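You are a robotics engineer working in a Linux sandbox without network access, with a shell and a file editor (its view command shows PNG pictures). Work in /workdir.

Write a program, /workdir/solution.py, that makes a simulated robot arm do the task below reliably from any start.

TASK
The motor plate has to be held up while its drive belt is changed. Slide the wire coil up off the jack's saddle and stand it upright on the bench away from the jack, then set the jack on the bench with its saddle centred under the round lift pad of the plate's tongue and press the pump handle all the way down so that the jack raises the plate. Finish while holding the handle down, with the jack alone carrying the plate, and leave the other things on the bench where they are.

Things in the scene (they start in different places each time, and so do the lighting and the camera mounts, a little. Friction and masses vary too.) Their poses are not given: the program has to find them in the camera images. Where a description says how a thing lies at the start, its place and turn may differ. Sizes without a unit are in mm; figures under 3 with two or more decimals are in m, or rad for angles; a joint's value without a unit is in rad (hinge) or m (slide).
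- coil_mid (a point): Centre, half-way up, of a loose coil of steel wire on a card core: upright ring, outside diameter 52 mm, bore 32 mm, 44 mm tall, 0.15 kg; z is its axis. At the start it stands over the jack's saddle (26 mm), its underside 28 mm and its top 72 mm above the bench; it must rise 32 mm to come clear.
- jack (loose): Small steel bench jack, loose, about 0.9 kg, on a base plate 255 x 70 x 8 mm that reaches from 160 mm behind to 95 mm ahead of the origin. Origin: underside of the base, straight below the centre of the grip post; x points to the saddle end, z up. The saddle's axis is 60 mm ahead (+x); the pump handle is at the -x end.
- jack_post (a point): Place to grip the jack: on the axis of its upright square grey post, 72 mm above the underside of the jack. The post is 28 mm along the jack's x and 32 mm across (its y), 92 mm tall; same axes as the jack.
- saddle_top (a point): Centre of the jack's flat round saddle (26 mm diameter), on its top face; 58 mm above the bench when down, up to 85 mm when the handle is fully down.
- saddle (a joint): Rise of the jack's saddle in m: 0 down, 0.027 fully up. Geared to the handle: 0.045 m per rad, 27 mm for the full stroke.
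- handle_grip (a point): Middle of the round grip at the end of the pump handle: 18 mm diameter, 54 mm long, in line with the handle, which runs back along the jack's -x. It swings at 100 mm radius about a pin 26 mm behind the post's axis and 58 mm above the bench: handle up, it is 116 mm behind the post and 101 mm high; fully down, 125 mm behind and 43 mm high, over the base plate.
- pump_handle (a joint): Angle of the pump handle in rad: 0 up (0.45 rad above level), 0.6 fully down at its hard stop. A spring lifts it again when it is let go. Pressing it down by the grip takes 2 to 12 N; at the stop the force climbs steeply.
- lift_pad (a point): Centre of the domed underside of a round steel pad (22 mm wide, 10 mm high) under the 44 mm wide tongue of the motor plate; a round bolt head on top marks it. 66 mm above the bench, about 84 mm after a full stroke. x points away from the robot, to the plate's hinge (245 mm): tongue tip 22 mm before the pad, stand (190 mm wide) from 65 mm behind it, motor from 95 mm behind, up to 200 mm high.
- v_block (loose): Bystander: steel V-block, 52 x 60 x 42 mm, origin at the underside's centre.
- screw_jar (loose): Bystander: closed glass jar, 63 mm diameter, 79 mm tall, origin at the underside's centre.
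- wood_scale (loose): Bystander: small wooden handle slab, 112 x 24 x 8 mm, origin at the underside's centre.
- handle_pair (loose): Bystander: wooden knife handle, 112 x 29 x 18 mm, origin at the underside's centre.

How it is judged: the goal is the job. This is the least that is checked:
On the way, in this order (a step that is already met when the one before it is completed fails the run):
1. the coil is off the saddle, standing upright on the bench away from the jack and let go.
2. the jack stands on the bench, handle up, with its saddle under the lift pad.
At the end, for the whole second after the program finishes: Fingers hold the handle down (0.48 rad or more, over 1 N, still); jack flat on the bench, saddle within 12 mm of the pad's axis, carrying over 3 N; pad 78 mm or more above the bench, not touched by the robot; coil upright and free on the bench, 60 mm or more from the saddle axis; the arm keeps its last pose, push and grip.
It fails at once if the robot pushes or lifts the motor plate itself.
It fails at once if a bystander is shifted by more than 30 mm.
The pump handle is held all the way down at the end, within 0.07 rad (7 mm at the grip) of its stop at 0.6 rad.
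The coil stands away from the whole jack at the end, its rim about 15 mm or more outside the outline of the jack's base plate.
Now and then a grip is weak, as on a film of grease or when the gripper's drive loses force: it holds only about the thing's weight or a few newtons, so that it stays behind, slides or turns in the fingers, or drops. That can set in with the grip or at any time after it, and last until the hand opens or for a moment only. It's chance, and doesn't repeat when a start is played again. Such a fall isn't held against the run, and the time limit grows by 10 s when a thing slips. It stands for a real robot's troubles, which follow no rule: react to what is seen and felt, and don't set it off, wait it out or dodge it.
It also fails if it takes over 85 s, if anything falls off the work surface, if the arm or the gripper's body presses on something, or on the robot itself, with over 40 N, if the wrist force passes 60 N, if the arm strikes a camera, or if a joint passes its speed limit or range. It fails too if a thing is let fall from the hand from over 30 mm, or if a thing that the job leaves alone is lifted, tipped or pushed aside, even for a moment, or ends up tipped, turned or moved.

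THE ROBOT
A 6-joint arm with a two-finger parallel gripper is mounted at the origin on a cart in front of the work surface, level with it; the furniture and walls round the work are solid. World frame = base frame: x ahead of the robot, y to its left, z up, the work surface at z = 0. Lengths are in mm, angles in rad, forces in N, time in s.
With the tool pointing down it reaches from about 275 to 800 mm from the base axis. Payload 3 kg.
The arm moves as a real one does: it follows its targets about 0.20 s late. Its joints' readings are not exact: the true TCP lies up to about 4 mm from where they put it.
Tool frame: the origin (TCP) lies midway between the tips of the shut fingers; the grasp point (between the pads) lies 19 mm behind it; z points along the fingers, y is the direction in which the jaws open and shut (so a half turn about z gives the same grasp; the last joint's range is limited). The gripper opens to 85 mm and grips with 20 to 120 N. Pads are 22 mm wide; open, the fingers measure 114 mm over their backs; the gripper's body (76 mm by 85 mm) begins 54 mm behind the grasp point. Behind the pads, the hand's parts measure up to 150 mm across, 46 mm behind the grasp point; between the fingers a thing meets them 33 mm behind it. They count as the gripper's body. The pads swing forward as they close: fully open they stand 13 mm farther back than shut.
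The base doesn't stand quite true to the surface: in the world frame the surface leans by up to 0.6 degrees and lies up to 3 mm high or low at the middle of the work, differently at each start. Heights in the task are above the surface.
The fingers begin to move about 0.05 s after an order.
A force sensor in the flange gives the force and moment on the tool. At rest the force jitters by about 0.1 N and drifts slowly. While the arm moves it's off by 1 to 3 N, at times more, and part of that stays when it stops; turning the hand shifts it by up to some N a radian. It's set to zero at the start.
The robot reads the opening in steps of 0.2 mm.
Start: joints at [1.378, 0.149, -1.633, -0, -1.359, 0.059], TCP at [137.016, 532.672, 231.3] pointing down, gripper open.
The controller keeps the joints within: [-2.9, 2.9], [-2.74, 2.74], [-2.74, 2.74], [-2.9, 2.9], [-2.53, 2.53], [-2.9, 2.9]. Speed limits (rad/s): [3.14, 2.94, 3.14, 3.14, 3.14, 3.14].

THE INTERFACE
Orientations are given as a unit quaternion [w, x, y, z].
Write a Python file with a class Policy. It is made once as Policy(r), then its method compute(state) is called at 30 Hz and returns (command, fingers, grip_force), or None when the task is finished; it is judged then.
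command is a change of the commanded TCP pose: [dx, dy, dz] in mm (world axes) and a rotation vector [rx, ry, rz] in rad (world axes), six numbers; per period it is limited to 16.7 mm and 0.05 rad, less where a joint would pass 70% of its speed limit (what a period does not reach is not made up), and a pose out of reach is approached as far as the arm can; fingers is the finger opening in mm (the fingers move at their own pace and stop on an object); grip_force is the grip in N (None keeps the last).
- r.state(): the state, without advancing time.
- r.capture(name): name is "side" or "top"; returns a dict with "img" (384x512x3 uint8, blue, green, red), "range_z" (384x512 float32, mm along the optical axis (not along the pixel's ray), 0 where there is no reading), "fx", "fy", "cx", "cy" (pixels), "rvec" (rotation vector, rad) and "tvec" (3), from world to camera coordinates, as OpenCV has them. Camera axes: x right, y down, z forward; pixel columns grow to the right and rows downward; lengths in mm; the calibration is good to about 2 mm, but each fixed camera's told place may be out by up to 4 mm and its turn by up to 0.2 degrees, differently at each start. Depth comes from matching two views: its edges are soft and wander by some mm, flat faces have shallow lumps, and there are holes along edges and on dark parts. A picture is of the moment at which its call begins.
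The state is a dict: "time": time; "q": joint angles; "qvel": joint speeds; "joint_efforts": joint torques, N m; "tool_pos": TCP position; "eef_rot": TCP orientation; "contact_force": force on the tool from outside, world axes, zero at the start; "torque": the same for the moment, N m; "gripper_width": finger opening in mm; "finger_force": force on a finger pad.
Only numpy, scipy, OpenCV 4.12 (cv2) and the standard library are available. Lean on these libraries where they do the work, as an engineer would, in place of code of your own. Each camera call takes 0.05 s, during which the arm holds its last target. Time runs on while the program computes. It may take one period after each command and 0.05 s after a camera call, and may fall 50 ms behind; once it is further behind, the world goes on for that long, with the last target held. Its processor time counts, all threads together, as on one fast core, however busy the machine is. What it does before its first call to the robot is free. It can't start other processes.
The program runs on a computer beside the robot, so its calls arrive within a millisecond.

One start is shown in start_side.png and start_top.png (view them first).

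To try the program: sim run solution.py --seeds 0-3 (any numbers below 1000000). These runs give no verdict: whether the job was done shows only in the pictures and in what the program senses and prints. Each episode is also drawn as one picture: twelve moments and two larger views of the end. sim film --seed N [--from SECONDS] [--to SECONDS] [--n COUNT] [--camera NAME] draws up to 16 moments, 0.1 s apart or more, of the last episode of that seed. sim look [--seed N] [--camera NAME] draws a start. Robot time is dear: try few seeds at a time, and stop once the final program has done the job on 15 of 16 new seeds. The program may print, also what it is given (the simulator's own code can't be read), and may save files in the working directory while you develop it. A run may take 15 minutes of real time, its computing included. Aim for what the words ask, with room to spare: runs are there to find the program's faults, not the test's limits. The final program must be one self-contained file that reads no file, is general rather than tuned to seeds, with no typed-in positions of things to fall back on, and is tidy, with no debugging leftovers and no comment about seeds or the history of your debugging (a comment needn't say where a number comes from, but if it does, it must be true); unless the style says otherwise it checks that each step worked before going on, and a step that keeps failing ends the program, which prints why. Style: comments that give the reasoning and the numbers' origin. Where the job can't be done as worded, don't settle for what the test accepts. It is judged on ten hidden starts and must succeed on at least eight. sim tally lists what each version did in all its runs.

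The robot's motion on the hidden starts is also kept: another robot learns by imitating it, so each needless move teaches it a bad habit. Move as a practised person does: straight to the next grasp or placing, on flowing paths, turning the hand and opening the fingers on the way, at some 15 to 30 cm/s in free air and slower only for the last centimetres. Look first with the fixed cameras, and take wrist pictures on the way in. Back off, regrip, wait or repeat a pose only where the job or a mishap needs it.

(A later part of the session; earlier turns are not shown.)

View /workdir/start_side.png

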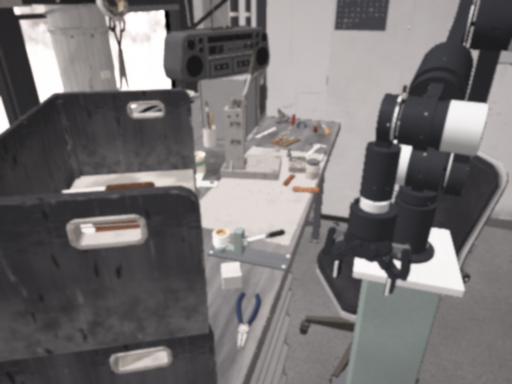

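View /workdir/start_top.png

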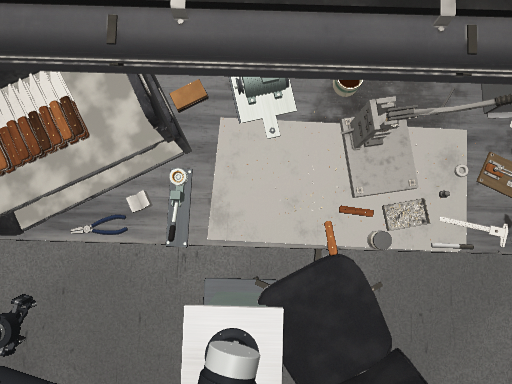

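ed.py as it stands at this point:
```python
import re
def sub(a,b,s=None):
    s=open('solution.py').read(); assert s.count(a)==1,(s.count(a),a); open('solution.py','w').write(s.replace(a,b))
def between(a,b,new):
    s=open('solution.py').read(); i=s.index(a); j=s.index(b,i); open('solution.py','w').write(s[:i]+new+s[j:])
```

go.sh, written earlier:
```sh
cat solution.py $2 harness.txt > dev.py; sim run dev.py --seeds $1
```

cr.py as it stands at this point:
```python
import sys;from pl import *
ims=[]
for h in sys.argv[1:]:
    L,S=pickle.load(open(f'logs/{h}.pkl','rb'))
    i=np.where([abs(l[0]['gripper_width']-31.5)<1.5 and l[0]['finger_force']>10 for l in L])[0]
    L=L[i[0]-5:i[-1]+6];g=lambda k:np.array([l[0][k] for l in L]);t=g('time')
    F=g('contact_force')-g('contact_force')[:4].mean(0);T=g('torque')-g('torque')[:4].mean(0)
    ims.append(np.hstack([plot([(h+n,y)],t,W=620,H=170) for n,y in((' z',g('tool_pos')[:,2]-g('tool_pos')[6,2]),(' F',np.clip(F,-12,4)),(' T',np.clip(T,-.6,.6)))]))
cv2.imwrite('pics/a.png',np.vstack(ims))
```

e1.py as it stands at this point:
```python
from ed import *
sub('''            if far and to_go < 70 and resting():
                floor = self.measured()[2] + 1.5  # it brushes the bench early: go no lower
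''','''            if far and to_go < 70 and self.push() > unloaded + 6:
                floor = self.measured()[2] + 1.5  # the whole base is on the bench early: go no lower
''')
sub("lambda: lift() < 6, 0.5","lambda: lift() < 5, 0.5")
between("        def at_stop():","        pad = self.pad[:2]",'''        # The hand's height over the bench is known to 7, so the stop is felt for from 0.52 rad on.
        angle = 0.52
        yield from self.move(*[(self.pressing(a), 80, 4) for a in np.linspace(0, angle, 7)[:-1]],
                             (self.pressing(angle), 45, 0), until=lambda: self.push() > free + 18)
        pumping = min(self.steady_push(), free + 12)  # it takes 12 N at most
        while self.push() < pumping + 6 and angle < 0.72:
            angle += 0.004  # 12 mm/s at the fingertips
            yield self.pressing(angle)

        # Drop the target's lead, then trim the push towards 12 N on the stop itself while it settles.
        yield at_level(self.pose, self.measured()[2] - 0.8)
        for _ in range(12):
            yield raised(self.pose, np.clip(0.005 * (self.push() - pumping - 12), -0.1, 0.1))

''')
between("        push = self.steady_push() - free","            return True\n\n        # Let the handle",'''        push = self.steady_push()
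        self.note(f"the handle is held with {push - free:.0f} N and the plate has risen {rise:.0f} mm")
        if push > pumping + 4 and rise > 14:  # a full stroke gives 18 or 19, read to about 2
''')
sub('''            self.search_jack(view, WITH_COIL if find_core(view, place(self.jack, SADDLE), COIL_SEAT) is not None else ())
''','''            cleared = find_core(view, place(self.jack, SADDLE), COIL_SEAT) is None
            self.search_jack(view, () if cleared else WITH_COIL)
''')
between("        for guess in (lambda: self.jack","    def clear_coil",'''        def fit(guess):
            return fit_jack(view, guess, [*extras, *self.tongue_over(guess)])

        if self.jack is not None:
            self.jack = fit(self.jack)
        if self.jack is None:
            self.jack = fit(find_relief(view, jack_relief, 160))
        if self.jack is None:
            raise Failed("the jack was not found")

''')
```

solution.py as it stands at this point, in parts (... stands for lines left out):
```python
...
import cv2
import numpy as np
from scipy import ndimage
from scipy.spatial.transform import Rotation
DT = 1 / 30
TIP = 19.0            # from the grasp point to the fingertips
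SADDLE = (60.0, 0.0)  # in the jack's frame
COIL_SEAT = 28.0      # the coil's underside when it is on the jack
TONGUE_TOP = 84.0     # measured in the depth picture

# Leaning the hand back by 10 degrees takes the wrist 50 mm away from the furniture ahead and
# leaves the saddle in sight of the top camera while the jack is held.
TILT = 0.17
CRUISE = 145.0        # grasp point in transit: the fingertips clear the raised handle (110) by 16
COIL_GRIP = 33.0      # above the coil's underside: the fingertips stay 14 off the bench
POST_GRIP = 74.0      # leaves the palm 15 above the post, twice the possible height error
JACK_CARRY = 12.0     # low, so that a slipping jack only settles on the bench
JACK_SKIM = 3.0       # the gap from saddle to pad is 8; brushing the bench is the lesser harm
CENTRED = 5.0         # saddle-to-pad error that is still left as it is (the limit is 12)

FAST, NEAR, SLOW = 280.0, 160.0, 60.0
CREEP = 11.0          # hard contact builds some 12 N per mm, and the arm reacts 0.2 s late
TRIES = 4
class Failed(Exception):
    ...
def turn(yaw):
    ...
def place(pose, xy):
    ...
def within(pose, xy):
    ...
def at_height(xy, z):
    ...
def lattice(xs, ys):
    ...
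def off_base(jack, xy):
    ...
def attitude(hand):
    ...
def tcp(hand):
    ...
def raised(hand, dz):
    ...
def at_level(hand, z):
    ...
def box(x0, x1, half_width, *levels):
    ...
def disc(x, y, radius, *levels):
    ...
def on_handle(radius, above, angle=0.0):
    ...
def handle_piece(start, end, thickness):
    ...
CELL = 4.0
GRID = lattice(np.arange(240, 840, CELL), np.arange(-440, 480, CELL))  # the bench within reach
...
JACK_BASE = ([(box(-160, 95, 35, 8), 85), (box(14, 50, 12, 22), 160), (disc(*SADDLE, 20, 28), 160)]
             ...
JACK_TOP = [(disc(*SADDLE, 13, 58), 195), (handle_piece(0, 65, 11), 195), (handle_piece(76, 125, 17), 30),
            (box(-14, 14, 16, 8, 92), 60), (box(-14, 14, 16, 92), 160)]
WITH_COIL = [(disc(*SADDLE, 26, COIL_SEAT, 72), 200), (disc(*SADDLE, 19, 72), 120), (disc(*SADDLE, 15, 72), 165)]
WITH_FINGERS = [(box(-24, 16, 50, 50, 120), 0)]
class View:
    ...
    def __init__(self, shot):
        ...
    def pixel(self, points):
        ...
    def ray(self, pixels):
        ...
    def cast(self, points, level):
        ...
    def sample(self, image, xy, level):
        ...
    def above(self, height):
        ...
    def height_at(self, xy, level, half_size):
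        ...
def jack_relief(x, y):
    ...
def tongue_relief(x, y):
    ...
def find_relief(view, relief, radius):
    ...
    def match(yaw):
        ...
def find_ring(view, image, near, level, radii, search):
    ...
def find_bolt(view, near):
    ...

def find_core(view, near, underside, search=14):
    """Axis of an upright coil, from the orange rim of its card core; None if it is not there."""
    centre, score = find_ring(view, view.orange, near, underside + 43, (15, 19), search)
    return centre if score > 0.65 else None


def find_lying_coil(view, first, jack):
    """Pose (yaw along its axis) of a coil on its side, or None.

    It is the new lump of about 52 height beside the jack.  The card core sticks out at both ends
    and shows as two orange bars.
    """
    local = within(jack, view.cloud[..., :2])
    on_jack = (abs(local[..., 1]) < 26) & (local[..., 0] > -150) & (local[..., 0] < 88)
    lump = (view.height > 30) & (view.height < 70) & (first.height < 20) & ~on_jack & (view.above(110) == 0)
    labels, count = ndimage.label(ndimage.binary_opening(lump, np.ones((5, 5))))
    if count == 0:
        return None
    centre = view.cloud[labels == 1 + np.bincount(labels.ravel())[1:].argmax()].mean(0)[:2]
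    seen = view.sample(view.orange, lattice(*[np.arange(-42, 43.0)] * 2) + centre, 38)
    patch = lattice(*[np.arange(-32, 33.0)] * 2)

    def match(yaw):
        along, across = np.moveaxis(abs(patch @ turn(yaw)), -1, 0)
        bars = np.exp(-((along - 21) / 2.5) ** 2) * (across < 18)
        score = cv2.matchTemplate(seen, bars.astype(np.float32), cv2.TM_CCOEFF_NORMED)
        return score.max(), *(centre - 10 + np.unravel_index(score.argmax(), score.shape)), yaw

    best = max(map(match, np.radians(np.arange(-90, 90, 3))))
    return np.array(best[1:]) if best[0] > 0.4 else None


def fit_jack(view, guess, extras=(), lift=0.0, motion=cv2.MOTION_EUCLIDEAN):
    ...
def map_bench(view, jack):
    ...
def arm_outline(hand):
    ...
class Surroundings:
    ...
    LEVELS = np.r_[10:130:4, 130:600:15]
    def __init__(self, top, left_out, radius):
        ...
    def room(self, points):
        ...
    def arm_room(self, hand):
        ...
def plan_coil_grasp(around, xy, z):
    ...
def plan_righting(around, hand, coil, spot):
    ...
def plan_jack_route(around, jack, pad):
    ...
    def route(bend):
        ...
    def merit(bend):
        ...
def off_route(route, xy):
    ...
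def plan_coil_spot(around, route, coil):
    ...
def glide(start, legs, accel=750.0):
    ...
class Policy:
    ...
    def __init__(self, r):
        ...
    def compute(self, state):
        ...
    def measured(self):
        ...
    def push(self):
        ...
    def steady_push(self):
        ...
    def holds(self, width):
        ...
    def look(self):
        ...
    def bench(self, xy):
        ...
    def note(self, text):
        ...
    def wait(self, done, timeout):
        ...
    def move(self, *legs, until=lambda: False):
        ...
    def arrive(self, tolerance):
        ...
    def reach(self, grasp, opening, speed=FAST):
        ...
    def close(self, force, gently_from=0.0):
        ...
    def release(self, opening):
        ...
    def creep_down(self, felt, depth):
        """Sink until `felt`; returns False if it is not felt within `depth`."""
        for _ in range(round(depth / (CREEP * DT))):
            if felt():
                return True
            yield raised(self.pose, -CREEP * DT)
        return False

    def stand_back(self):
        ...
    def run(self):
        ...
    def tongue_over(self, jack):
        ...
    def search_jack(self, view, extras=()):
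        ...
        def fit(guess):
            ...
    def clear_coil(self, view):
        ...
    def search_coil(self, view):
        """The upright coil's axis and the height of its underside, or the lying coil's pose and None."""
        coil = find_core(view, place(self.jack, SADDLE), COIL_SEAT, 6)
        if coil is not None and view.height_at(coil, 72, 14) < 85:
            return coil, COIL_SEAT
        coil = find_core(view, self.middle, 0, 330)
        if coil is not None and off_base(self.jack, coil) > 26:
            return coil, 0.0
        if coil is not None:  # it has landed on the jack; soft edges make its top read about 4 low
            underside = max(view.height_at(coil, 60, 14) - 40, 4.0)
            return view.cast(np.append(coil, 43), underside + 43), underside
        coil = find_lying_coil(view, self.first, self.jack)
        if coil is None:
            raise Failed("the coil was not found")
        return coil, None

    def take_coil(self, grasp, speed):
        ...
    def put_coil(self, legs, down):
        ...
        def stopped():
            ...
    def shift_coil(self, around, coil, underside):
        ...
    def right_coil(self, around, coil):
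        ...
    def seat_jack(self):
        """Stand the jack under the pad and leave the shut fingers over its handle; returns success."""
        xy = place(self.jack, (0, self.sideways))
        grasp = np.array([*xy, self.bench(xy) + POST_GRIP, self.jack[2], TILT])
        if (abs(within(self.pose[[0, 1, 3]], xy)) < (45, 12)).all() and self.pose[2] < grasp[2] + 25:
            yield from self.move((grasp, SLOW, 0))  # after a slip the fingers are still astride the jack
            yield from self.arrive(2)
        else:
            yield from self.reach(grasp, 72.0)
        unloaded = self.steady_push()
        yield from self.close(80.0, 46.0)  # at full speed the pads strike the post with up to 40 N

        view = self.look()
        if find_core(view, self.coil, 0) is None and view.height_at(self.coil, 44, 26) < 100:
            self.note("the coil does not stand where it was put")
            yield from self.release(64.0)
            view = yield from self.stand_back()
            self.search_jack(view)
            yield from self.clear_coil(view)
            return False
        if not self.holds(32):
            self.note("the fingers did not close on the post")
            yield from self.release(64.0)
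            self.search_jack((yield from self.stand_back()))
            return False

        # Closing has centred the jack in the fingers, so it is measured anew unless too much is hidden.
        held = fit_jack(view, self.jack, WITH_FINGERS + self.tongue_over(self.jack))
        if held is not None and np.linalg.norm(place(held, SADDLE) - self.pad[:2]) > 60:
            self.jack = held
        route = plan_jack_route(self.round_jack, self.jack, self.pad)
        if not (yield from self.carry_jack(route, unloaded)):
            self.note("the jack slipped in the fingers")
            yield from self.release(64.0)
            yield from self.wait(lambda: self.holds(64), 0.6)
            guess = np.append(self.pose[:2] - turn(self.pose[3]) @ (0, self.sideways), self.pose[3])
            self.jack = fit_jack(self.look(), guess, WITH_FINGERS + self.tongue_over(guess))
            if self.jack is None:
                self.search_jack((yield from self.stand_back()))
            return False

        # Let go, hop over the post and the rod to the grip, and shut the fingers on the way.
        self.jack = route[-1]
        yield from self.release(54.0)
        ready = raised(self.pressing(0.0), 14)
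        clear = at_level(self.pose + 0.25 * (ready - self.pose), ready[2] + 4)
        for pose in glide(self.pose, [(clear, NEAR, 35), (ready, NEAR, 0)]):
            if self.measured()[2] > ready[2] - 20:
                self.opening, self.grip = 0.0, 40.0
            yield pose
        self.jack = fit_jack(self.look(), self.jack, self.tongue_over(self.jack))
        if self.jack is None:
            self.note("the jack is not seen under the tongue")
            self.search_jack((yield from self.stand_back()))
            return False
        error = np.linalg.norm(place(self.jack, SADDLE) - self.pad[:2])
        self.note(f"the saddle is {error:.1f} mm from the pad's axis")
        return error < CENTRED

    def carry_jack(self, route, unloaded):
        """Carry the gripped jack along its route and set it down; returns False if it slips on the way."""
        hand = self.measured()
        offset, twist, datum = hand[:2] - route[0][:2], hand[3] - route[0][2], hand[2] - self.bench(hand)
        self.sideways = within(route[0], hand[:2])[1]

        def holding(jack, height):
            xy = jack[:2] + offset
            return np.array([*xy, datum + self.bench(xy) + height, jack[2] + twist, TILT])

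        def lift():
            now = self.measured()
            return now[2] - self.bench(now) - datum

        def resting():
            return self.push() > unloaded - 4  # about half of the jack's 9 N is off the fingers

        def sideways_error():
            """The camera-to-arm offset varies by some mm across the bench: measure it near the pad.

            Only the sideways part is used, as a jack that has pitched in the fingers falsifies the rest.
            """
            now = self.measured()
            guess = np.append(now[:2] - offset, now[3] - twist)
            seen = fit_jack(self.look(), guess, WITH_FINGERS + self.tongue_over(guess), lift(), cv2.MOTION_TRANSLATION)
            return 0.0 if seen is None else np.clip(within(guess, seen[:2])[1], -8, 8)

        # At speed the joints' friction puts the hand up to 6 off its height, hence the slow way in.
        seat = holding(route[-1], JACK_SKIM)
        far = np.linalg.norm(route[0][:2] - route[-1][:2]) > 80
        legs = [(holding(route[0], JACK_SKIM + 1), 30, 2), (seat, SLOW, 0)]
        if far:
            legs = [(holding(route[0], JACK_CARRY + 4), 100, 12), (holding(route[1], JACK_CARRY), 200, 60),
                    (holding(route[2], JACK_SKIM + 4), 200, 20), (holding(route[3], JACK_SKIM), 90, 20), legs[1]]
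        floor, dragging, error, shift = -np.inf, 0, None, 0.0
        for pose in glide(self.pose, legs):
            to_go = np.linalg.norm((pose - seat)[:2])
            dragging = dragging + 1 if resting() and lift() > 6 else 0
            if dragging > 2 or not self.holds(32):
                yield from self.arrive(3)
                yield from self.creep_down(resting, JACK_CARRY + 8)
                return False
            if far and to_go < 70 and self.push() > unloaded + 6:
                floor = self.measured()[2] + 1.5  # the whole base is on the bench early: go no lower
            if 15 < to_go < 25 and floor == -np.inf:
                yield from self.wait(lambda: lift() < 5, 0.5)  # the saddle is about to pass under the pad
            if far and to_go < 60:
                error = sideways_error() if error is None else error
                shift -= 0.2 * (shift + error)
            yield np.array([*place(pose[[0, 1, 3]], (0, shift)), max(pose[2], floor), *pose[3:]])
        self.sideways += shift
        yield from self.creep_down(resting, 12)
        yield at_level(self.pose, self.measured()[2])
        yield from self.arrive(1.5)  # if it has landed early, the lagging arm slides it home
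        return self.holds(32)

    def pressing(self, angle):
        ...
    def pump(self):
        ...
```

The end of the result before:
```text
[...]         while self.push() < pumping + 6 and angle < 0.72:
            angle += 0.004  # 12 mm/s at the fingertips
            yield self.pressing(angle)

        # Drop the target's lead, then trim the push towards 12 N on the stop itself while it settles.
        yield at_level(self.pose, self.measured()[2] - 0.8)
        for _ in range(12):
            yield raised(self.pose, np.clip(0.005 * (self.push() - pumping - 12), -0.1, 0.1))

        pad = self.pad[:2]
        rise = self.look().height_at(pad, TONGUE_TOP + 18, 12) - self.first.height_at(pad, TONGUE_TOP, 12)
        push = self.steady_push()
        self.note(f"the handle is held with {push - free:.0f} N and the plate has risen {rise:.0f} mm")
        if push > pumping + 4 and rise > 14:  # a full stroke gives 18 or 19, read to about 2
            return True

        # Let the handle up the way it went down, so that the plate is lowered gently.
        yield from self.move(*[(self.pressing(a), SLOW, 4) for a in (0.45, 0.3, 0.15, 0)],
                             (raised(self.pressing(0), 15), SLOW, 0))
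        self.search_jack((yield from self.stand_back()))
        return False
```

```bash
cd /workdir; python3 - <<'E'
from solution import *
import pickle
L,S=pickle.load(open('logs/c16e63.pkl','rb'));i=np.argmax([np.linalg.norm(l[0]['contact_force']) for l in L]);print(L[i][0]['time'],L[i][0]['contact_force'])
for h in '3cf1a8 63bc49 158177 c92ef4 552c1a 9621ad'.split():
    S=pickle.load(open(f'logs/{h}.pkl','rb'))[1];v=View(S[2][2]);c=find_core(v,np.array([550.,0]),0,330);print(round(v.height_at(c,60,14),1),end=' ')
E
cat > e1.py <<'E'
from ed import *
sub("floor, dragging, error, shift = -np.inf, 0, None, 0.0","lifted, floor, dragging, error, shift = False, -np.inf, 0, None, 0.0")
sub('''            if far and to_go < 70 and self.push() > unloaded + 6:
                floor = self.measured()[2] + 1.5  # the whole base is on the bench early: go no lower
''','''            lifted = lifted or not resting()
            if lifted and self.push() > unloaded + 6:
                floor = self.measured()[2] + 1.5  # it hangs low and presses on the bench: go no lower
''')
sub('''        """Sink until `felt`; returns False if it is not felt within `depth`."""
        for _ in range(round(depth / (CREEP * DT))):
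            if felt():
                return True
            yield raised(self.pose, -CREEP * DT)
        return False
''','''        """Sink until `felt`, by `depth` at most."""
        for _ in range(round(depth / (CREEP * DT))):
            if felt():
                return
            yield raised(self.pose, -CREEP * DT)
''')
sub("the fingertips clear the raised handle (110) by 16","the fingertips pass above the raised handle's end (120)")
sub("  # at full speed the pads strike the post with up to 40 N","  # at full speed the pads would strike the heavy jack hard")
E
python3 e1.py
cat > fault2.txt <<'E'

MODES={'6674ac':'jlate'}
_plan=plan_jack_route;_n=[0]
_Z=Policy
class Policy(_Z):
    def carry_jack(s,route,u):
        if not _n[0] and _hh.md5(s._r.shots[0][2]['tvec'].tobytes()).hexdigest()[:6]=='c95dab':
            _n[0]=1;print('FAULT offset');route=[route[0]]+[p+[-7,5,0] for p in route[1:]]
        return (yield from super().carry_jack(route,u))
E
sed -i "s/'jlate':190/'jlate':225/" fault.txt; sh go.sh 0-1 "fault.txt fault2.txt"
```

```text
3.65 [-3.26916692 12.47702524 35.03826882]
18.2 16.3 21.4 13.3 21.3 19.7 seed 0: ran (22.21 s, 0.14 s of it while the program computed)
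  peaks (forces smoothed over 0.04 s; joint_speed as a share of its limit): {'wrist_N': 25.15, 'joint_speed': 0.29}
  printed:
    FAULT offset
     14.3 s  the saddle is 9.0 mm from the pad's axis
     18.4 s  the saddle is 1.5 mm from the pad's axis
     20.8 s  the handle is held with 24 N and the plate has risen 21 mm
    log c95dab
seed 1: ran (18.88 s, 0.15 s of it while the program computed)
  peaks (forces smoothed over 0.04 s; joint_speed as a share of its limit): {'wrist_N': 26.91, 'joint_speed': 0.3}
  printed:
    FAULT jlate 12.3167
     14.5 s  the saddle is 4.1 mm from the pad's axis
     17.4 s  the handle is held with 25 N and the plate has risen 19 mm
    log 6674ac
seed 0 drawn, picture: /workdir/pics/film_32_0.png
seed 1 drawn, picture: /workdir/pics/film_32_1.png
2 run
```

```bash
cd /workdir; python3 - <<'E'
from solution import *
import pickle
def rim(v,c,l): 
    return np.array([np.percentile(v.sample(v.height,disc(*c,r,0)[None,:,:2],l),q) for r,q in((21,50),(19,75))]).round(1)
for h in '3cf1a8 63bc49 158177 c92ef4 552c1a 9621ad c95dab 6674ac 5a2c75 973f35'.split():
    S=pickle.load(open(f'logs/{h}.pkl','rb'))[1];v=View(S[2][2]);c=find_core(v,np.array([550.,0]),0,330)
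    a=View(S[0][2]);d=find_core(a,np.array([550.,0]),28,330);print(rim(v,c,44),rim(a,d,72), round(find_ring(v,v.orange,c,43,(15,19),14)[1],2))
E
```

```text
[25.6 29.6] [46.1 59.1] 0.88
[28.9 30.7] [56.6 60.4] 0.86
[26.2 31. ] [56.3 63.9] 0.87
[26.5 26.3] [58.  64.2] 0.87
[29.4 31.9] [57.4 60.9] 0.87
[31.9 34.5] [59.8 63.9] 0.89
[24.8 26.8] [55.4 63.8] 0.86
[28.5 32.1] [58.7 63.5] 0.76
[26.1 30.4] [56.3 59.9] 0.91
[26.2 30.3] [58.1 60.3] 0.85
```

```bash
cd /workdir; cat > e1.py <<'E'
from ed import *
sub('''def find_lying_coil(''','''def coil_underside(view, xy):
    """Height of an upright coil's underside, to about 4; in the soft depth its narrow rim reads 12 low."""
    rim = view.sample(view.height, disc(*xy, 19, 0)[None, :, :2], 60)
    return np.percentile(rim, 75) + 12 - 44


def find_lying_coil(''')
sub("view.height_at(coil, 72, 14) < 85:","coil_underside(view, coil) < COIL_SEAT + 15:")
sub('''  # it has landed on the jack; soft edges make its top read about 4 low
            underside = max(view.height_at(coil, 60, 14) - 40, 4.0)''','''  # it has landed on the jack
            underside = max(coil_underside(view, coil), 4.0)''')
sub("at full speed the pads would strike the heavy jack hard","at full speed the first pad to touch would knock the jack")
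E
python3 e1.py; sed -n '1,/^# -* acting/p' solution.py | sed -n '1,45p;255,420p'; sim run solution.py --seeds 5000-5007
```

```text
"""Take the coil off the jack, seat the jack under the motor plate's pad, and pump.

Things are found in the top camera: roughly by their relief in the depth picture, then to about
a millimetre in the colour picture, where rays are cut with the heights given in the task (the
depth itself is off by up to 10 mm).  The camera's own place is uncertain by some mm, so the jack
is looked at again in the fingers and moved by the saddle-to-pad vector, in which that error cancels.

A thing's pose is (x, y, yaw).  A hand pose is (x, y, z, yaw, tilt) of the grasp point; the jaws
close across the yaw direction and a positive tilt leans the wrist back against it.
Units are mm, rad, N and s.  Sizes of parts are the task's unless a comment says otherwise.
"""
import cv2
import numpy as np
from scipy import ndimage
from scipy.spatial.transform import Rotation

DT = 1 / 30
TIP = 19.0            # from the grasp point to the fingertips
SADDLE = (60.0, 0.0)  # in the jack's frame
COIL_SEAT = 28.0      # the coil's underside when it is on the jack
TONGUE_TOP = 84.0     # measured in the depth picture

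# Leaning the hand back by 10 degrees takes the wrist 50 mm away from the furniture ahead and
# leaves the saddle in sight of the top camera while the jack is held.
TILT = 0.17
CRUISE = 145.0        # grasp point in transit: the fingertips pass above the raised handle's end (120)
COIL_GRIP = 33.0      # above the coil's underside: the fingertips stay 14 off the bench
POST_GRIP = 74.0      # leaves the palm 15 above the post, twice the possible height error
JACK_CARRY = 12.0     # low, so that a slipping jack only settles on the bench
JACK_SKIM = 3.0       # the gap from saddle to pad is 8; brushing the bench is the lesser harm
CENTRED = 5.0         # saddle-to-pad error that is still left as it is (the limit is 12)

FAST, NEAR, SLOW = 280.0, 160.0, 60.0
CREEP = 11.0          # hard contact builds some 12 N per mm, and the arm reacts 0.2 s late
TRIES = 4


class Failed(Exception):
    """A step that cannot be done, or keeps failing."""


# ---------------------------------------------------------------------------------- geometry

def turn(yaw):
    c, s = np.cos(yaw), np.sin(yaw)
    patch = lattice(*[np.arange(-32, 33.0)] * 2)

    def match(yaw):
        along, across = np.moveaxis(abs(patch @ turn(yaw)), -1, 0)
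        bars = np.exp(-((along - 21) / 2.5) ** 2) * (across < 18)
        score = cv2.matchTemplate(seen, bars.astype(np.float32), cv2.TM_CCOEFF_NORMED)
        return score.max(), *(centre - 10 + np.unravel_index(score.argmax(), score.shape)), yaw

    best = max(map(match, np.radians(np.arange(-90, 90, 3))))
    return np.array(best[1:]) if best[0] > 0.4 else None


def fit_jack(view, guess, extras=(), lift=0.0, motion=cv2.MOTION_EUCLIDEAN):
    """Align a drawing of the jack, `lift` above the bench, with the picture; None if they don't agree.

    Picture and drawing are compared on a level patch in the jack's frame, so that the warp found
    is the correction of the pose.  What lies outside the jack or behind the arm is left out.
    """
    level, step, fine, corner = 50.0, 1.5, 3, np.array([-185.0, -60.0])
    patch = lattice(np.arange(corner[0], 120, step), np.arange(corner[1], 60, step)).swapaxes(0, 1)
    size, arm, pose = patch.shape[1::-1], view.above(130), np.array(guess, float)
    for blur in (4.0, 2.5, 1.5):
        canvas = np.zeros((size[1] * fine, size[0] * fine), np.uint8)
        for points, grey in [*JACK_BASE, *JACK_TOP, *extras]:
            outline = within(pose, view.cast(at_height(place(pose, points[:, :2]), points[:, 2] + lift), level))
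            cells = ((outline - corner) / step + 0.5) * fine - 0.5
            cv2.fillConvexPoly(canvas, cv2.convexHull(np.round(cells * 16).astype(np.int32)), grey, shift=4)
        world = place(pose, patch)
        mask = cv2.erode((canvas[1::fine, 1::fine] > 0).astype(np.uint8), np.ones((3, 3)))
        mask &= view.sample(arm, world, level) == 0
        canvas[canvas == 0] = JACK_BASE[0][1]
        drawing = cv2.resize(canvas, size, interpolation=cv2.INTER_AREA).astype(np.float32)
        photo = view.sample(view.grey, world, level)
        drawing, photo = (cv2.GaussianBlur(a, (0, 0), blur / step) for a in (drawing, photo))
        try:
            score, warp = cv2.findTransformECC(photo, drawing, np.eye(2, 3, dtype=np.float32),
                                               motion, (3, 20, 1e-4), mask, 1)
        except cv2.error:
            return None
        warp = cv2.invertAffineTransform(warp)
        origin = corner + step * (warp @ np.append(-corner / step, 1))
        pose = np.append(place(pose, origin), pose[2] + np.arctan2(warp[1, 0], warp[0, 0]))
    return pose if score > 0.7 else None


# ---------------------------------------------------------------------------------- planning

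def map_bench(view, jack):
    """Height of what stands on each cell of the bench, without the jack; -99 where there is no bench."""
    seen = view.above(600) == 0  # the lamp overhead is above the wrist, but its edge leaves false points
    cells = np.round((view.cloud[seen][:, :2] - GRID[0, 0]) / CELL).astype(int)
    inside = ((cells >= 0) & (cells < GRID.shape[:2])).all(1)
    top = np.full(GRID.shape[:2], -99, np.float32)
    np.maximum.at(top, tuple(cells[inside].T), view.height[seen][inside])
    top = cv2.medianBlur(cv2.morphologyEx(top, cv2.MORPH_CLOSE, np.ones((3, 3))), 3)
    # Thin wooden things drown in the depth's lumps but stand out by colour.
    tint = cv2.medianBlur(view.sample(view.orange, GRID, 8), 5)
    top = np.where(tint > np.median(tint) + 40, np.maximum(top, 11), top)
    top = np.where(top > 10, top + 8, top)  # for the errors of the depth and of the arm
    return np.where(off_base(jack, GRID) < 12, 0, top)


def arm_outline(hand):
    """Points on the open hand, the wrist and the forearm; None if the arm can't take the pose with ease.

    The links' lengths and offsets were fitted to logged joint angles and tool poses, and the
    wrist's motor, a drum of 38 radius that sticks out 125 to one side, to the side camera's depth.
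    """
    shoulder, upper, fore, side, wrist_side, tool = 283.0, 376.8, 504.3, 18.1, 50.4, 299.6
    _, jaws, fingers = attitude(hand).as_matrix().T
    wrist = hand[:3] - tool * fingers
    axis = np.array([-wrist[1], wrist[0], 0]) / np.hypot(*wrist[:2])  # of joint 5, found by iteration
    for _ in range(3):
        end = wrist + wrist_side * axis
        out, up = np.hypot(*end[:2]), end[2] - shoulder
        span = np.hypot(out, up)
        if not 290 < span < 850:
            return None
        azimuth = np.arctan2(end[1], end[0]) - side / out
        dip = np.arccos((fore ** 2 + span ** 2 - upper ** 2) / (2 * fore * span)) - np.arctan2(up, out)
        forearm = np.array([*turn(azimuth) @ (np.cos(dip), 0), -np.sin(dip)])
        axis = np.cross(forearm, fingers)
        axis /= np.linalg.norm(axis) + 1e-9
    q4, q5, q6 = np.arccos(np.clip([axis[:2] @ turn(azimuth)[:, 1], forearm @ fingers, -axis @ jaws], -1, 1))
    if q4 > 1.5 or not 0.5 < q5 < 2.2 or q6 > 2.6:  # q5 = 0 is the wrist's singularity
        return None
    body = np.vstack([box(-11, 11, 57, -6), box(-11, 11, 42, -6), box(-18, 18, 75, 46), disc(0, 0, 43, 54, 160)])
    spine = np.vstack([np.linspace(wrist, wrist + 100 * axis, 4), np.linspace(end, end - 240 * forearm, 5)])
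    return np.vstack([hand[:3] + attitude(hand).apply(body * (1, 1, -1)),
                      (spine[:, None] + disc(0, 0, 40, -40)[::2]).reshape(-1, 3)])


class Surroundings:
    """How much room there is sideways, for each cell of a height map and each of a stack of levels."""

    LEVELS = np.r_[10:130:4, 130:600:15]

    def __init__(self, top, left_out, radius):
        top = np.where(np.linalg.norm(GRID - left_out, axis=-1) < radius, 0, top)
        layers = [abs(top) <= 10] + [top <= z for z in self.LEVELS]
        distances = [cv2.distanceTransform(free.astype(np.uint8), cv2.DIST_L2, 5) for free in layers]
        self.table = CELL * np.minimum(distances, 100)

    def room(self, points):
        """Level distance to whatever reaches up to each point; at z = 0, to anything but bare bench."""
        cells = (points[..., :2] - GRID[0, 0]) / CELL
        index = [np.searchsorted(self.LEVELS, points[..., 2]), cells[..., 0], cells[..., 1]]
        return ndimage.map_coordinates(self.table, index, order=0, mode="nearest")

    def arm_room(self, hand):
        """Least room round the arm; negative if it can't take the pose or leaves the mapped bench."""
        points = arm_outline(hand)
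        if points is None or points[:, 0].max() > 760:  # further out the lamp hides the bench
            return -99.0
        return self.room(at_height(points[:, :2], np.maximum(points[:, 2], 11))).min()


def plan_coil_grasp(around, xy, z):
    """The coil is round: of the grasps with 30 mm of room, or the most there is, take the plainest."""
    azimuth = np.arctan2(xy[1], xy[0])
    options = [np.array([*xy, z, azimuth + swing, tilt])
               for swing in np.linspace(-1.2, 1.2, 17) for tilt in (TILT, 1.5 * TILT, 2 * TILT)]
    best = max(options, key=lambda h: min(around.arm_room(h), 30) - 8 * abs(h[3] - azimuth) - 30 * h[4])
    if around.arm_room(best) < 4:
        raise Failed("there is no room for the hand at the coil")
    return best


def plan_righting(around, hand, coil, spot):
    """Grasp and set-down pose that stand a lying coil on `spot`, or else where it lies.

    The hand takes it leaning one way along its axis and sets it down leaning the other way.  A turn
    of 80 degrees is enough, as it drops on to its end from 40 on.  The pads take it 8 towards the
    end that becomes its top and 5 above its axis, which keeps the fingertips off the bench.
    """
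    plans = []
    for yaw in coil[2] + np.array([-np.pi, 0, np.pi]):
        for tilt in np.radians([-60, -50, -40, -30, -20, 20, 30, 40, 50, 60]):
            grasp = np.array([*place((*coil[:2], yaw), (-8 * np.sign(tilt), 0)), 31, yaw, tilt])
            room = around.arm_room(grasp)
            if room < 4:
                continue
            for rank, xy in enumerate((spot, coil[:2])):
                for end_yaw in yaw + np.linspace(-2.0, 2.0, 11):
                    down = np.array([*xy, COIL_GRIP + 2, end_yaw, tilt - np.radians(80) * np.sign(tilt)])
                    effort = 4 * abs(end_yaw - yaw) + 2 * abs(yaw) + 12 * max(abs(tilt), abs(down[4])) + 10 * rank
                    plans.append((min(room, around.arm_room(down), 25) - effort, grasp, down))
    for _, grasp, down in sorted(plans, key=lambda plan: -plan[0]):
        over = [hand, at_level(grasp, CRUISE), at_level(down, CRUISE), hand]
        way = [down, *(pose for a, b in zip(over, over[1:]) for pose in np.linspace(a, b, 10))]
        if all(around.arm_room(pose) > 10 for pose in way):
            return grasp, down
    raise Failed("the coil lies on its side where the arm can't stand it up")


def plan_jack_route(around, jack, pad):
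    """Poses of the jack on its way under the pad: start, bend, begin of the slow part, gate, seat.

    At the gate, 50 from the pad, the saddle is still clear of the tongue and must be low.  The way
    in from there keeps within 45 degrees of the tongue's line, which holds the post off the tongue.
    The way to the gate is straight unless it has to bend back to give the base 25 of room.
    """
    start = within(pad, place(jack, SADDLE))
    outline = box(-160, 95, 35, 0)[:, :2]

    def route(bend):
seed 5000: ran (19.09 s, 0.16 s of it while the program computed)
  peaks (forces smoothed over 0.04 s; joint_speed as a share of its limit): {'wrist_N': 30.52, 'joint_speed': 0.34}
  printed:
     15.1 s  the saddle is 1.4 mm from the pad's axis
     17.7 s  the handle is held with 29 N and the plate has risen 20 mm
seed 5001: ran (22.71 s, 0.14 s of it while the program computed)
  peaks (forces smoothed over 0.04 s; joint_speed as a share of its limit): {'wrist_N': 27.95, 'joint_speed': 0.3}
  printed:
     12.5 s  the jack slipped in the fingers
     18.6 s  the saddle is 2.3 mm from the pad's axis
     21.4 s  the handle is held with 25 N and the plate has risen 22 mm
seed 5002: ran (18.34 s, 0.14 s of it while the program computed)
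  peaks (forces smoothed over 0.04 s; joint_speed as a share of its limit): {'wrist_N': 27.68, 'joint_speed': 0.31}
  printed:
     14.5 s  the saddle is 0.9 mm from the pad's axis
     17.0 s  the handle is held with 26 N and the plate has risen 22 mm
seed 5003: ran (19.78 s, 0.12 s of it while the program computed)
  peaks (forces smoothed over 0.04 s; joint_speed as a share of its limit): {'wrist_N': 25.67, 'joint_speed': 0.29}
  printed:
     15.7 s  the saddle is 1.0 mm from the pad's axis
     18.4 s  the handle is held with 25 N and the plate has risen 19 mm
seed 5004: ran (19.69 s, 0.16 s of it while the program computed)
  peaks (forces smoothed over 0.04 s; joint_speed as a share of its limit): {'wrist_N': 31.84, 'joint_speed': 0.31}
  printed:
     15.4 s  the saddle is 1.9 mm from the pad's axis
     18.3 s  the handle is held with 29 N and the plate has risen 18 mm
seed 5005: ran (19.66 s, 0.16 s of it while the program computed)
  peaks (forces smoothed over 0.04 s; joint_speed as a share of its limit): {'wrist_N': 26.18, 'joint_speed': 0.35}
  printed:
     15.6 s  the saddle is 1.6 mm from the pad's axis
     18.3 s  the handle is held with 24 N and the plate has risen 19 mm
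seed 5006: ran (19.07 s, 0.14 s of it while the program computed)
  peaks (forces smoothed over 0.04 s; joint_speed as a share of its limit): {'wrist_N': 28.77, 'joint_speed': 0.3}
  printed:
     14.9 s  the saddle is 1.7 mm from the pad's axis
     17.7 s  the handle is held with 27 N and the plate has risen 20 mm
seed 5007: ran (18.82 s, 0.12 s of it while the program computed)
  peaks (forces smoothed over 0.04 s; joint_speed as a share of its limit): {'wrist_N': 26.95, 'joint_speed': 0.27}
  printed:
     14.8 s  the saddle is 1.4 mm from the pad's axis
     17.5 s  the handle is held with 25 N and the plate has risen 21 mm
seed 5000 drawn, picture: /workdir/pics/film_40_5000.png
seed 5001 drawn, picture: /workdir/pics/film_40_5001.png
seed 5002 drawn, picture: /workdir/pics/film_40_5002.png
seed 5003 drawn, picture: /workdir/pics/film_40_5003.png
seed 5004 drawn, picture: /workdir/pics/film_40_5004.png
seed 5005 drawn, picture: /workdir/pics/film_40_5005.png
seed 5006 drawn, picture: /workdir/pics/film_40_5006.png
seed 5007 drawn, picture: /workdir/pics/film_40_5007.png
8 run
```

```bash
cd /workdir; sim run solution.py --seeds 5008-5015 | grep -v drawn; sim tally | tail -4; python3 - <<'E'
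import cv2,glob,numpy as np
f=sorted(glob.glob('pics/film_*_50??.png'),key=lambda s:s[-8:]);ims=[]
for x in f:
    a=cv2.imread(x);im=np.hstack([a[775:1000,150:430],a[800:1025,790:990]]);im=cv2.convertScaleAbs(im,alpha=1.5);cv2.putText(im,x[-8:-4],(3,14),0,.5,(0,255,255));ims.append(im)
cv2.imwrite('pics/a.png',np.vstack([np.hstack(ims[i:i+4]) for i in range(0,16,4)]))
E
sim film --seed 5001 --from 10.5 --to 15.5 --n 8 --camera side
```

View /workdir/pics/a.png

```text
seed 5008: ran (19.84 s, 0.21 s of it while the program computed)
  peaks (forces smoothed over 0.04 s; joint_speed as a share of its limit): {'wrist_N': 31.44, 'joint_speed': 0.37}
  printed:
     15.5 s  the saddle is 0.6 mm from the pad's axis
     18.5 s  the handle is held with 29 N and the plate has risen 18 mm
seed 5009: ran (22.73 s, 0.2 s of it while the program computed)
  peaks (forces smoothed over 0.04 s; joint_speed as a share of its limit): {'wrist_N': 30.9, 'joint_speed': 0.27}
  printed:
     14.2 s  the saddle is 6.0 mm from the pad's axis
     18.5 s  the saddle is 1.2 mm from the pad's axis
     21.4 s  the handle is held with 29 N and the plate has risen 19 mm
seed 5010: ran (18.97 s, 0.34 s of it while the program computed)
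  peaks (forces smoothed over 0.04 s; joint_speed as a share of its limit): {'wrist_N': 29.04, 'joint_speed': 0.31}
  printed:
     15.1 s  the saddle is 1.3 mm from the pad's axis
     17.6 s  the handle is held with 27 N and the plate has risen 20 mm
seed 5011: ran (18.61 s, 0.17 s of it while the program computed)
  peaks (forces smoothed over 0.04 s; joint_speed as a share of its limit): {'wrist_N': 26.85, 'joint_speed': 0.37}
  printed:
     14.4 s  the saddle is 1.0 mm from the pad's axis
     17.3 s  the handle is held with 26 N and the plate has risen 20 mm
seed 5012: ran (18.82 s, 0.28 s of it while the program computed)
  peaks (forces smoothed over 0.04 s; joint_speed as a share of its limit): {'wrist_N': 26.11, 'joint_speed': 0.37}
  printed:
     14.7 s  the saddle is 1.0 mm from the pad's axis
     17.5 s  the handle is held with 25 N and the plate has risen 22 mm
seed 5013: ran (17.79 s, 0.09 s of it while the program computed)
  peaks (forces smoothed over 0.04 s; joint_speed as a share of its limit): {'wrist_N': 27.52, 'joint_speed': 0.38}
  printed:
     14.1 s  the saddle is 1.9 mm from the pad's axis
     16.4 s  the handle is held with 26 N and the plate has risen 20 mm
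seed 5014: ran (19.06 s, 0.19 s of it while the program computed)
  peaks (forces smoothed over 0.04 s; joint_speed as a share of its limit): {'wrist_N': 27.31, 'joint_speed': 0.32}
  printed:
     14.9 s  the saddle is 2.1 mm from the pad's axis
     17.7 s  the handle is held with 25 N and the plate has risen 23 mm
seed 5015: ran (19.81 s, 0.14 s of it while the program computed)
  peaks (forces smoothed over 0.04 s; joint_speed as a share of its limit): {'wrist_N': 29.56, 'joint_speed': 0.3}
  printed:
     15.7 s  the saddle is 1.7 mm from the pad's axis
     18.5 s  the handle is held with 27 N and the plate has risen 17 mm
8 run
version 7, dev.py: 4 runs, on seeds 2-5; peak wrist force 40 N, highest fall 52 mm, largest shift of a thing to be left alone 0 mm
version 8, dev.py: 2 runs, on seeds 7,101; peak wrist force 36 N, highest fall 0 mm, largest shift of a thing to be left alone 0 mm
version 9, dev.py: 2 runs, on seeds 0-1; peak wrist force 27 N, highest fall 0 mm, largest shift of a thing to be left alone 0 mm
version 10, solution.py as it stands: 16 runs, on seeds 5000-5015; peak wrist force 32 N, highest fall 0 mm, largest shift of a thing to be left alone 0 mm
picture: /workdir/pics/part_2_5001.png
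```

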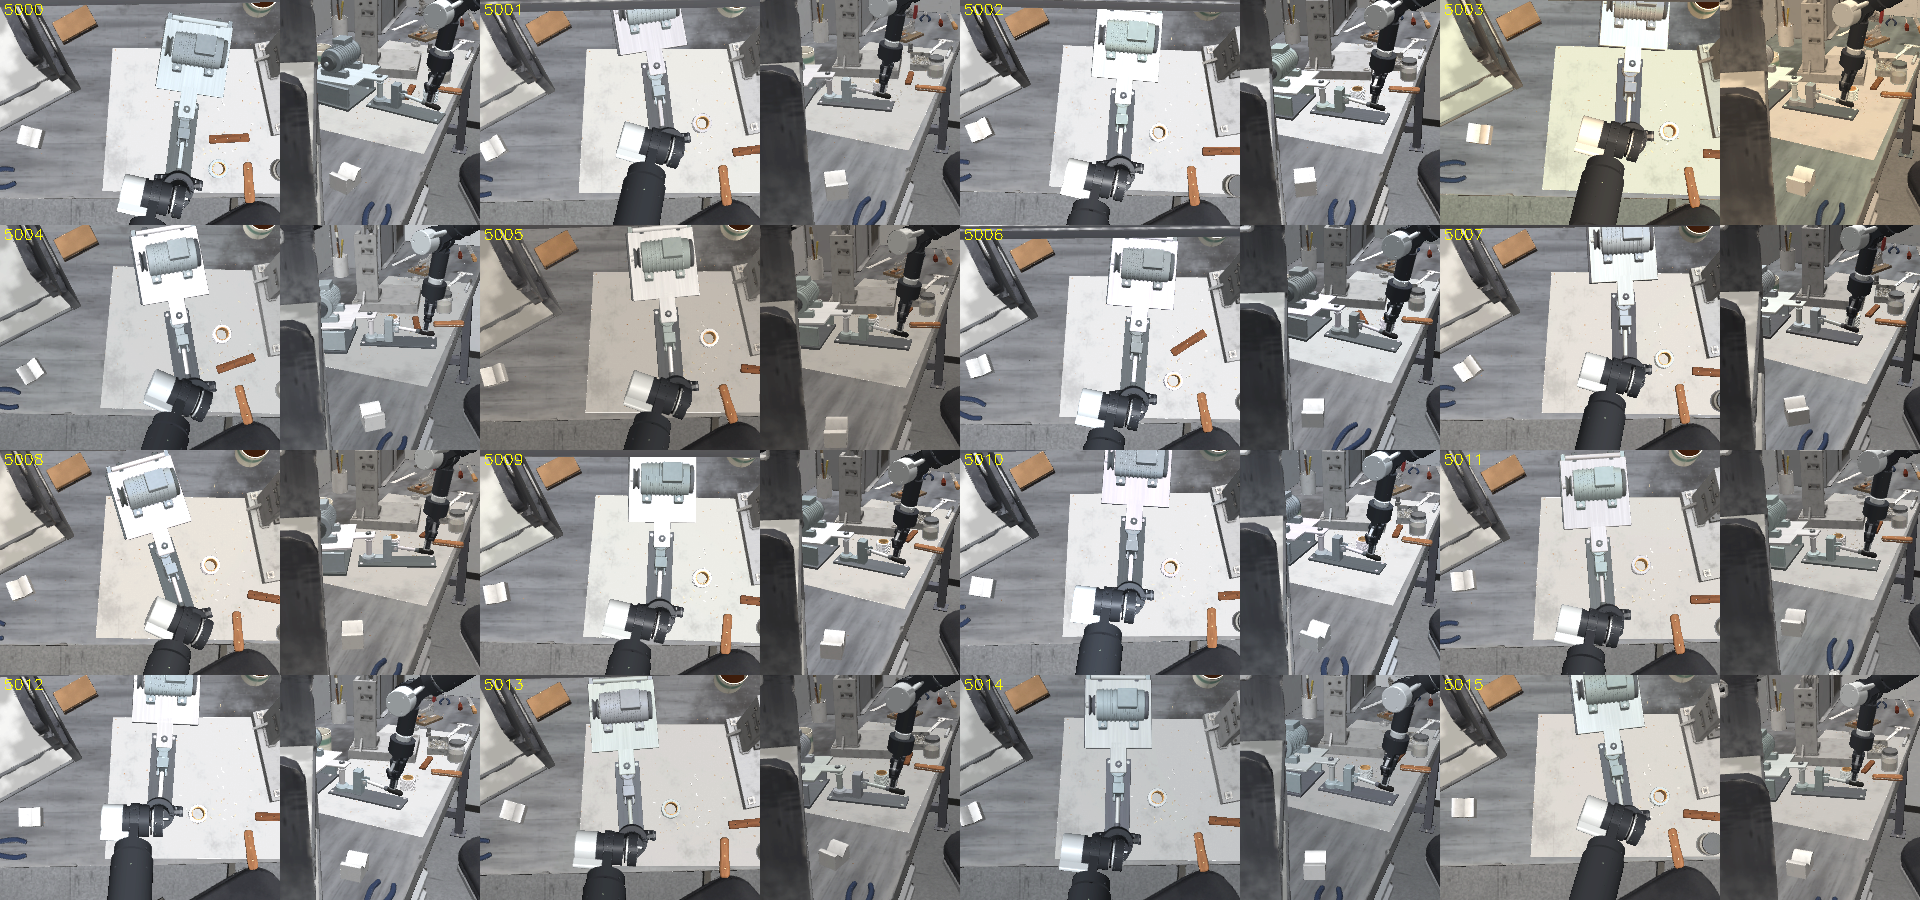

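```bash
cd /workdir; mkdir -p scratch; for f in *.py *.txt go.sh data logs; do [ $f != solution.py ] && mv $f scratch/; done; rm -rf __pycache__; grep -nE "open\(|seed|pickle|^import|^from" solution.py; wc -l solution.py; ls; sim tally | tail -1
```

```text
12:import cv2
13:import numpy as np
14:from scipy import ndimage
15:from scipy.spatial.transform import Rotation
892 solution.py
pics
scratch
solution.py
start_side.png
start_top.png
version 10, solution.py as it stands: 16 runs, on seeds 5000-5015; peak wrist force 32 N, highest fall 0 mm, largest shift of a thing to be left alone 0 mm
```

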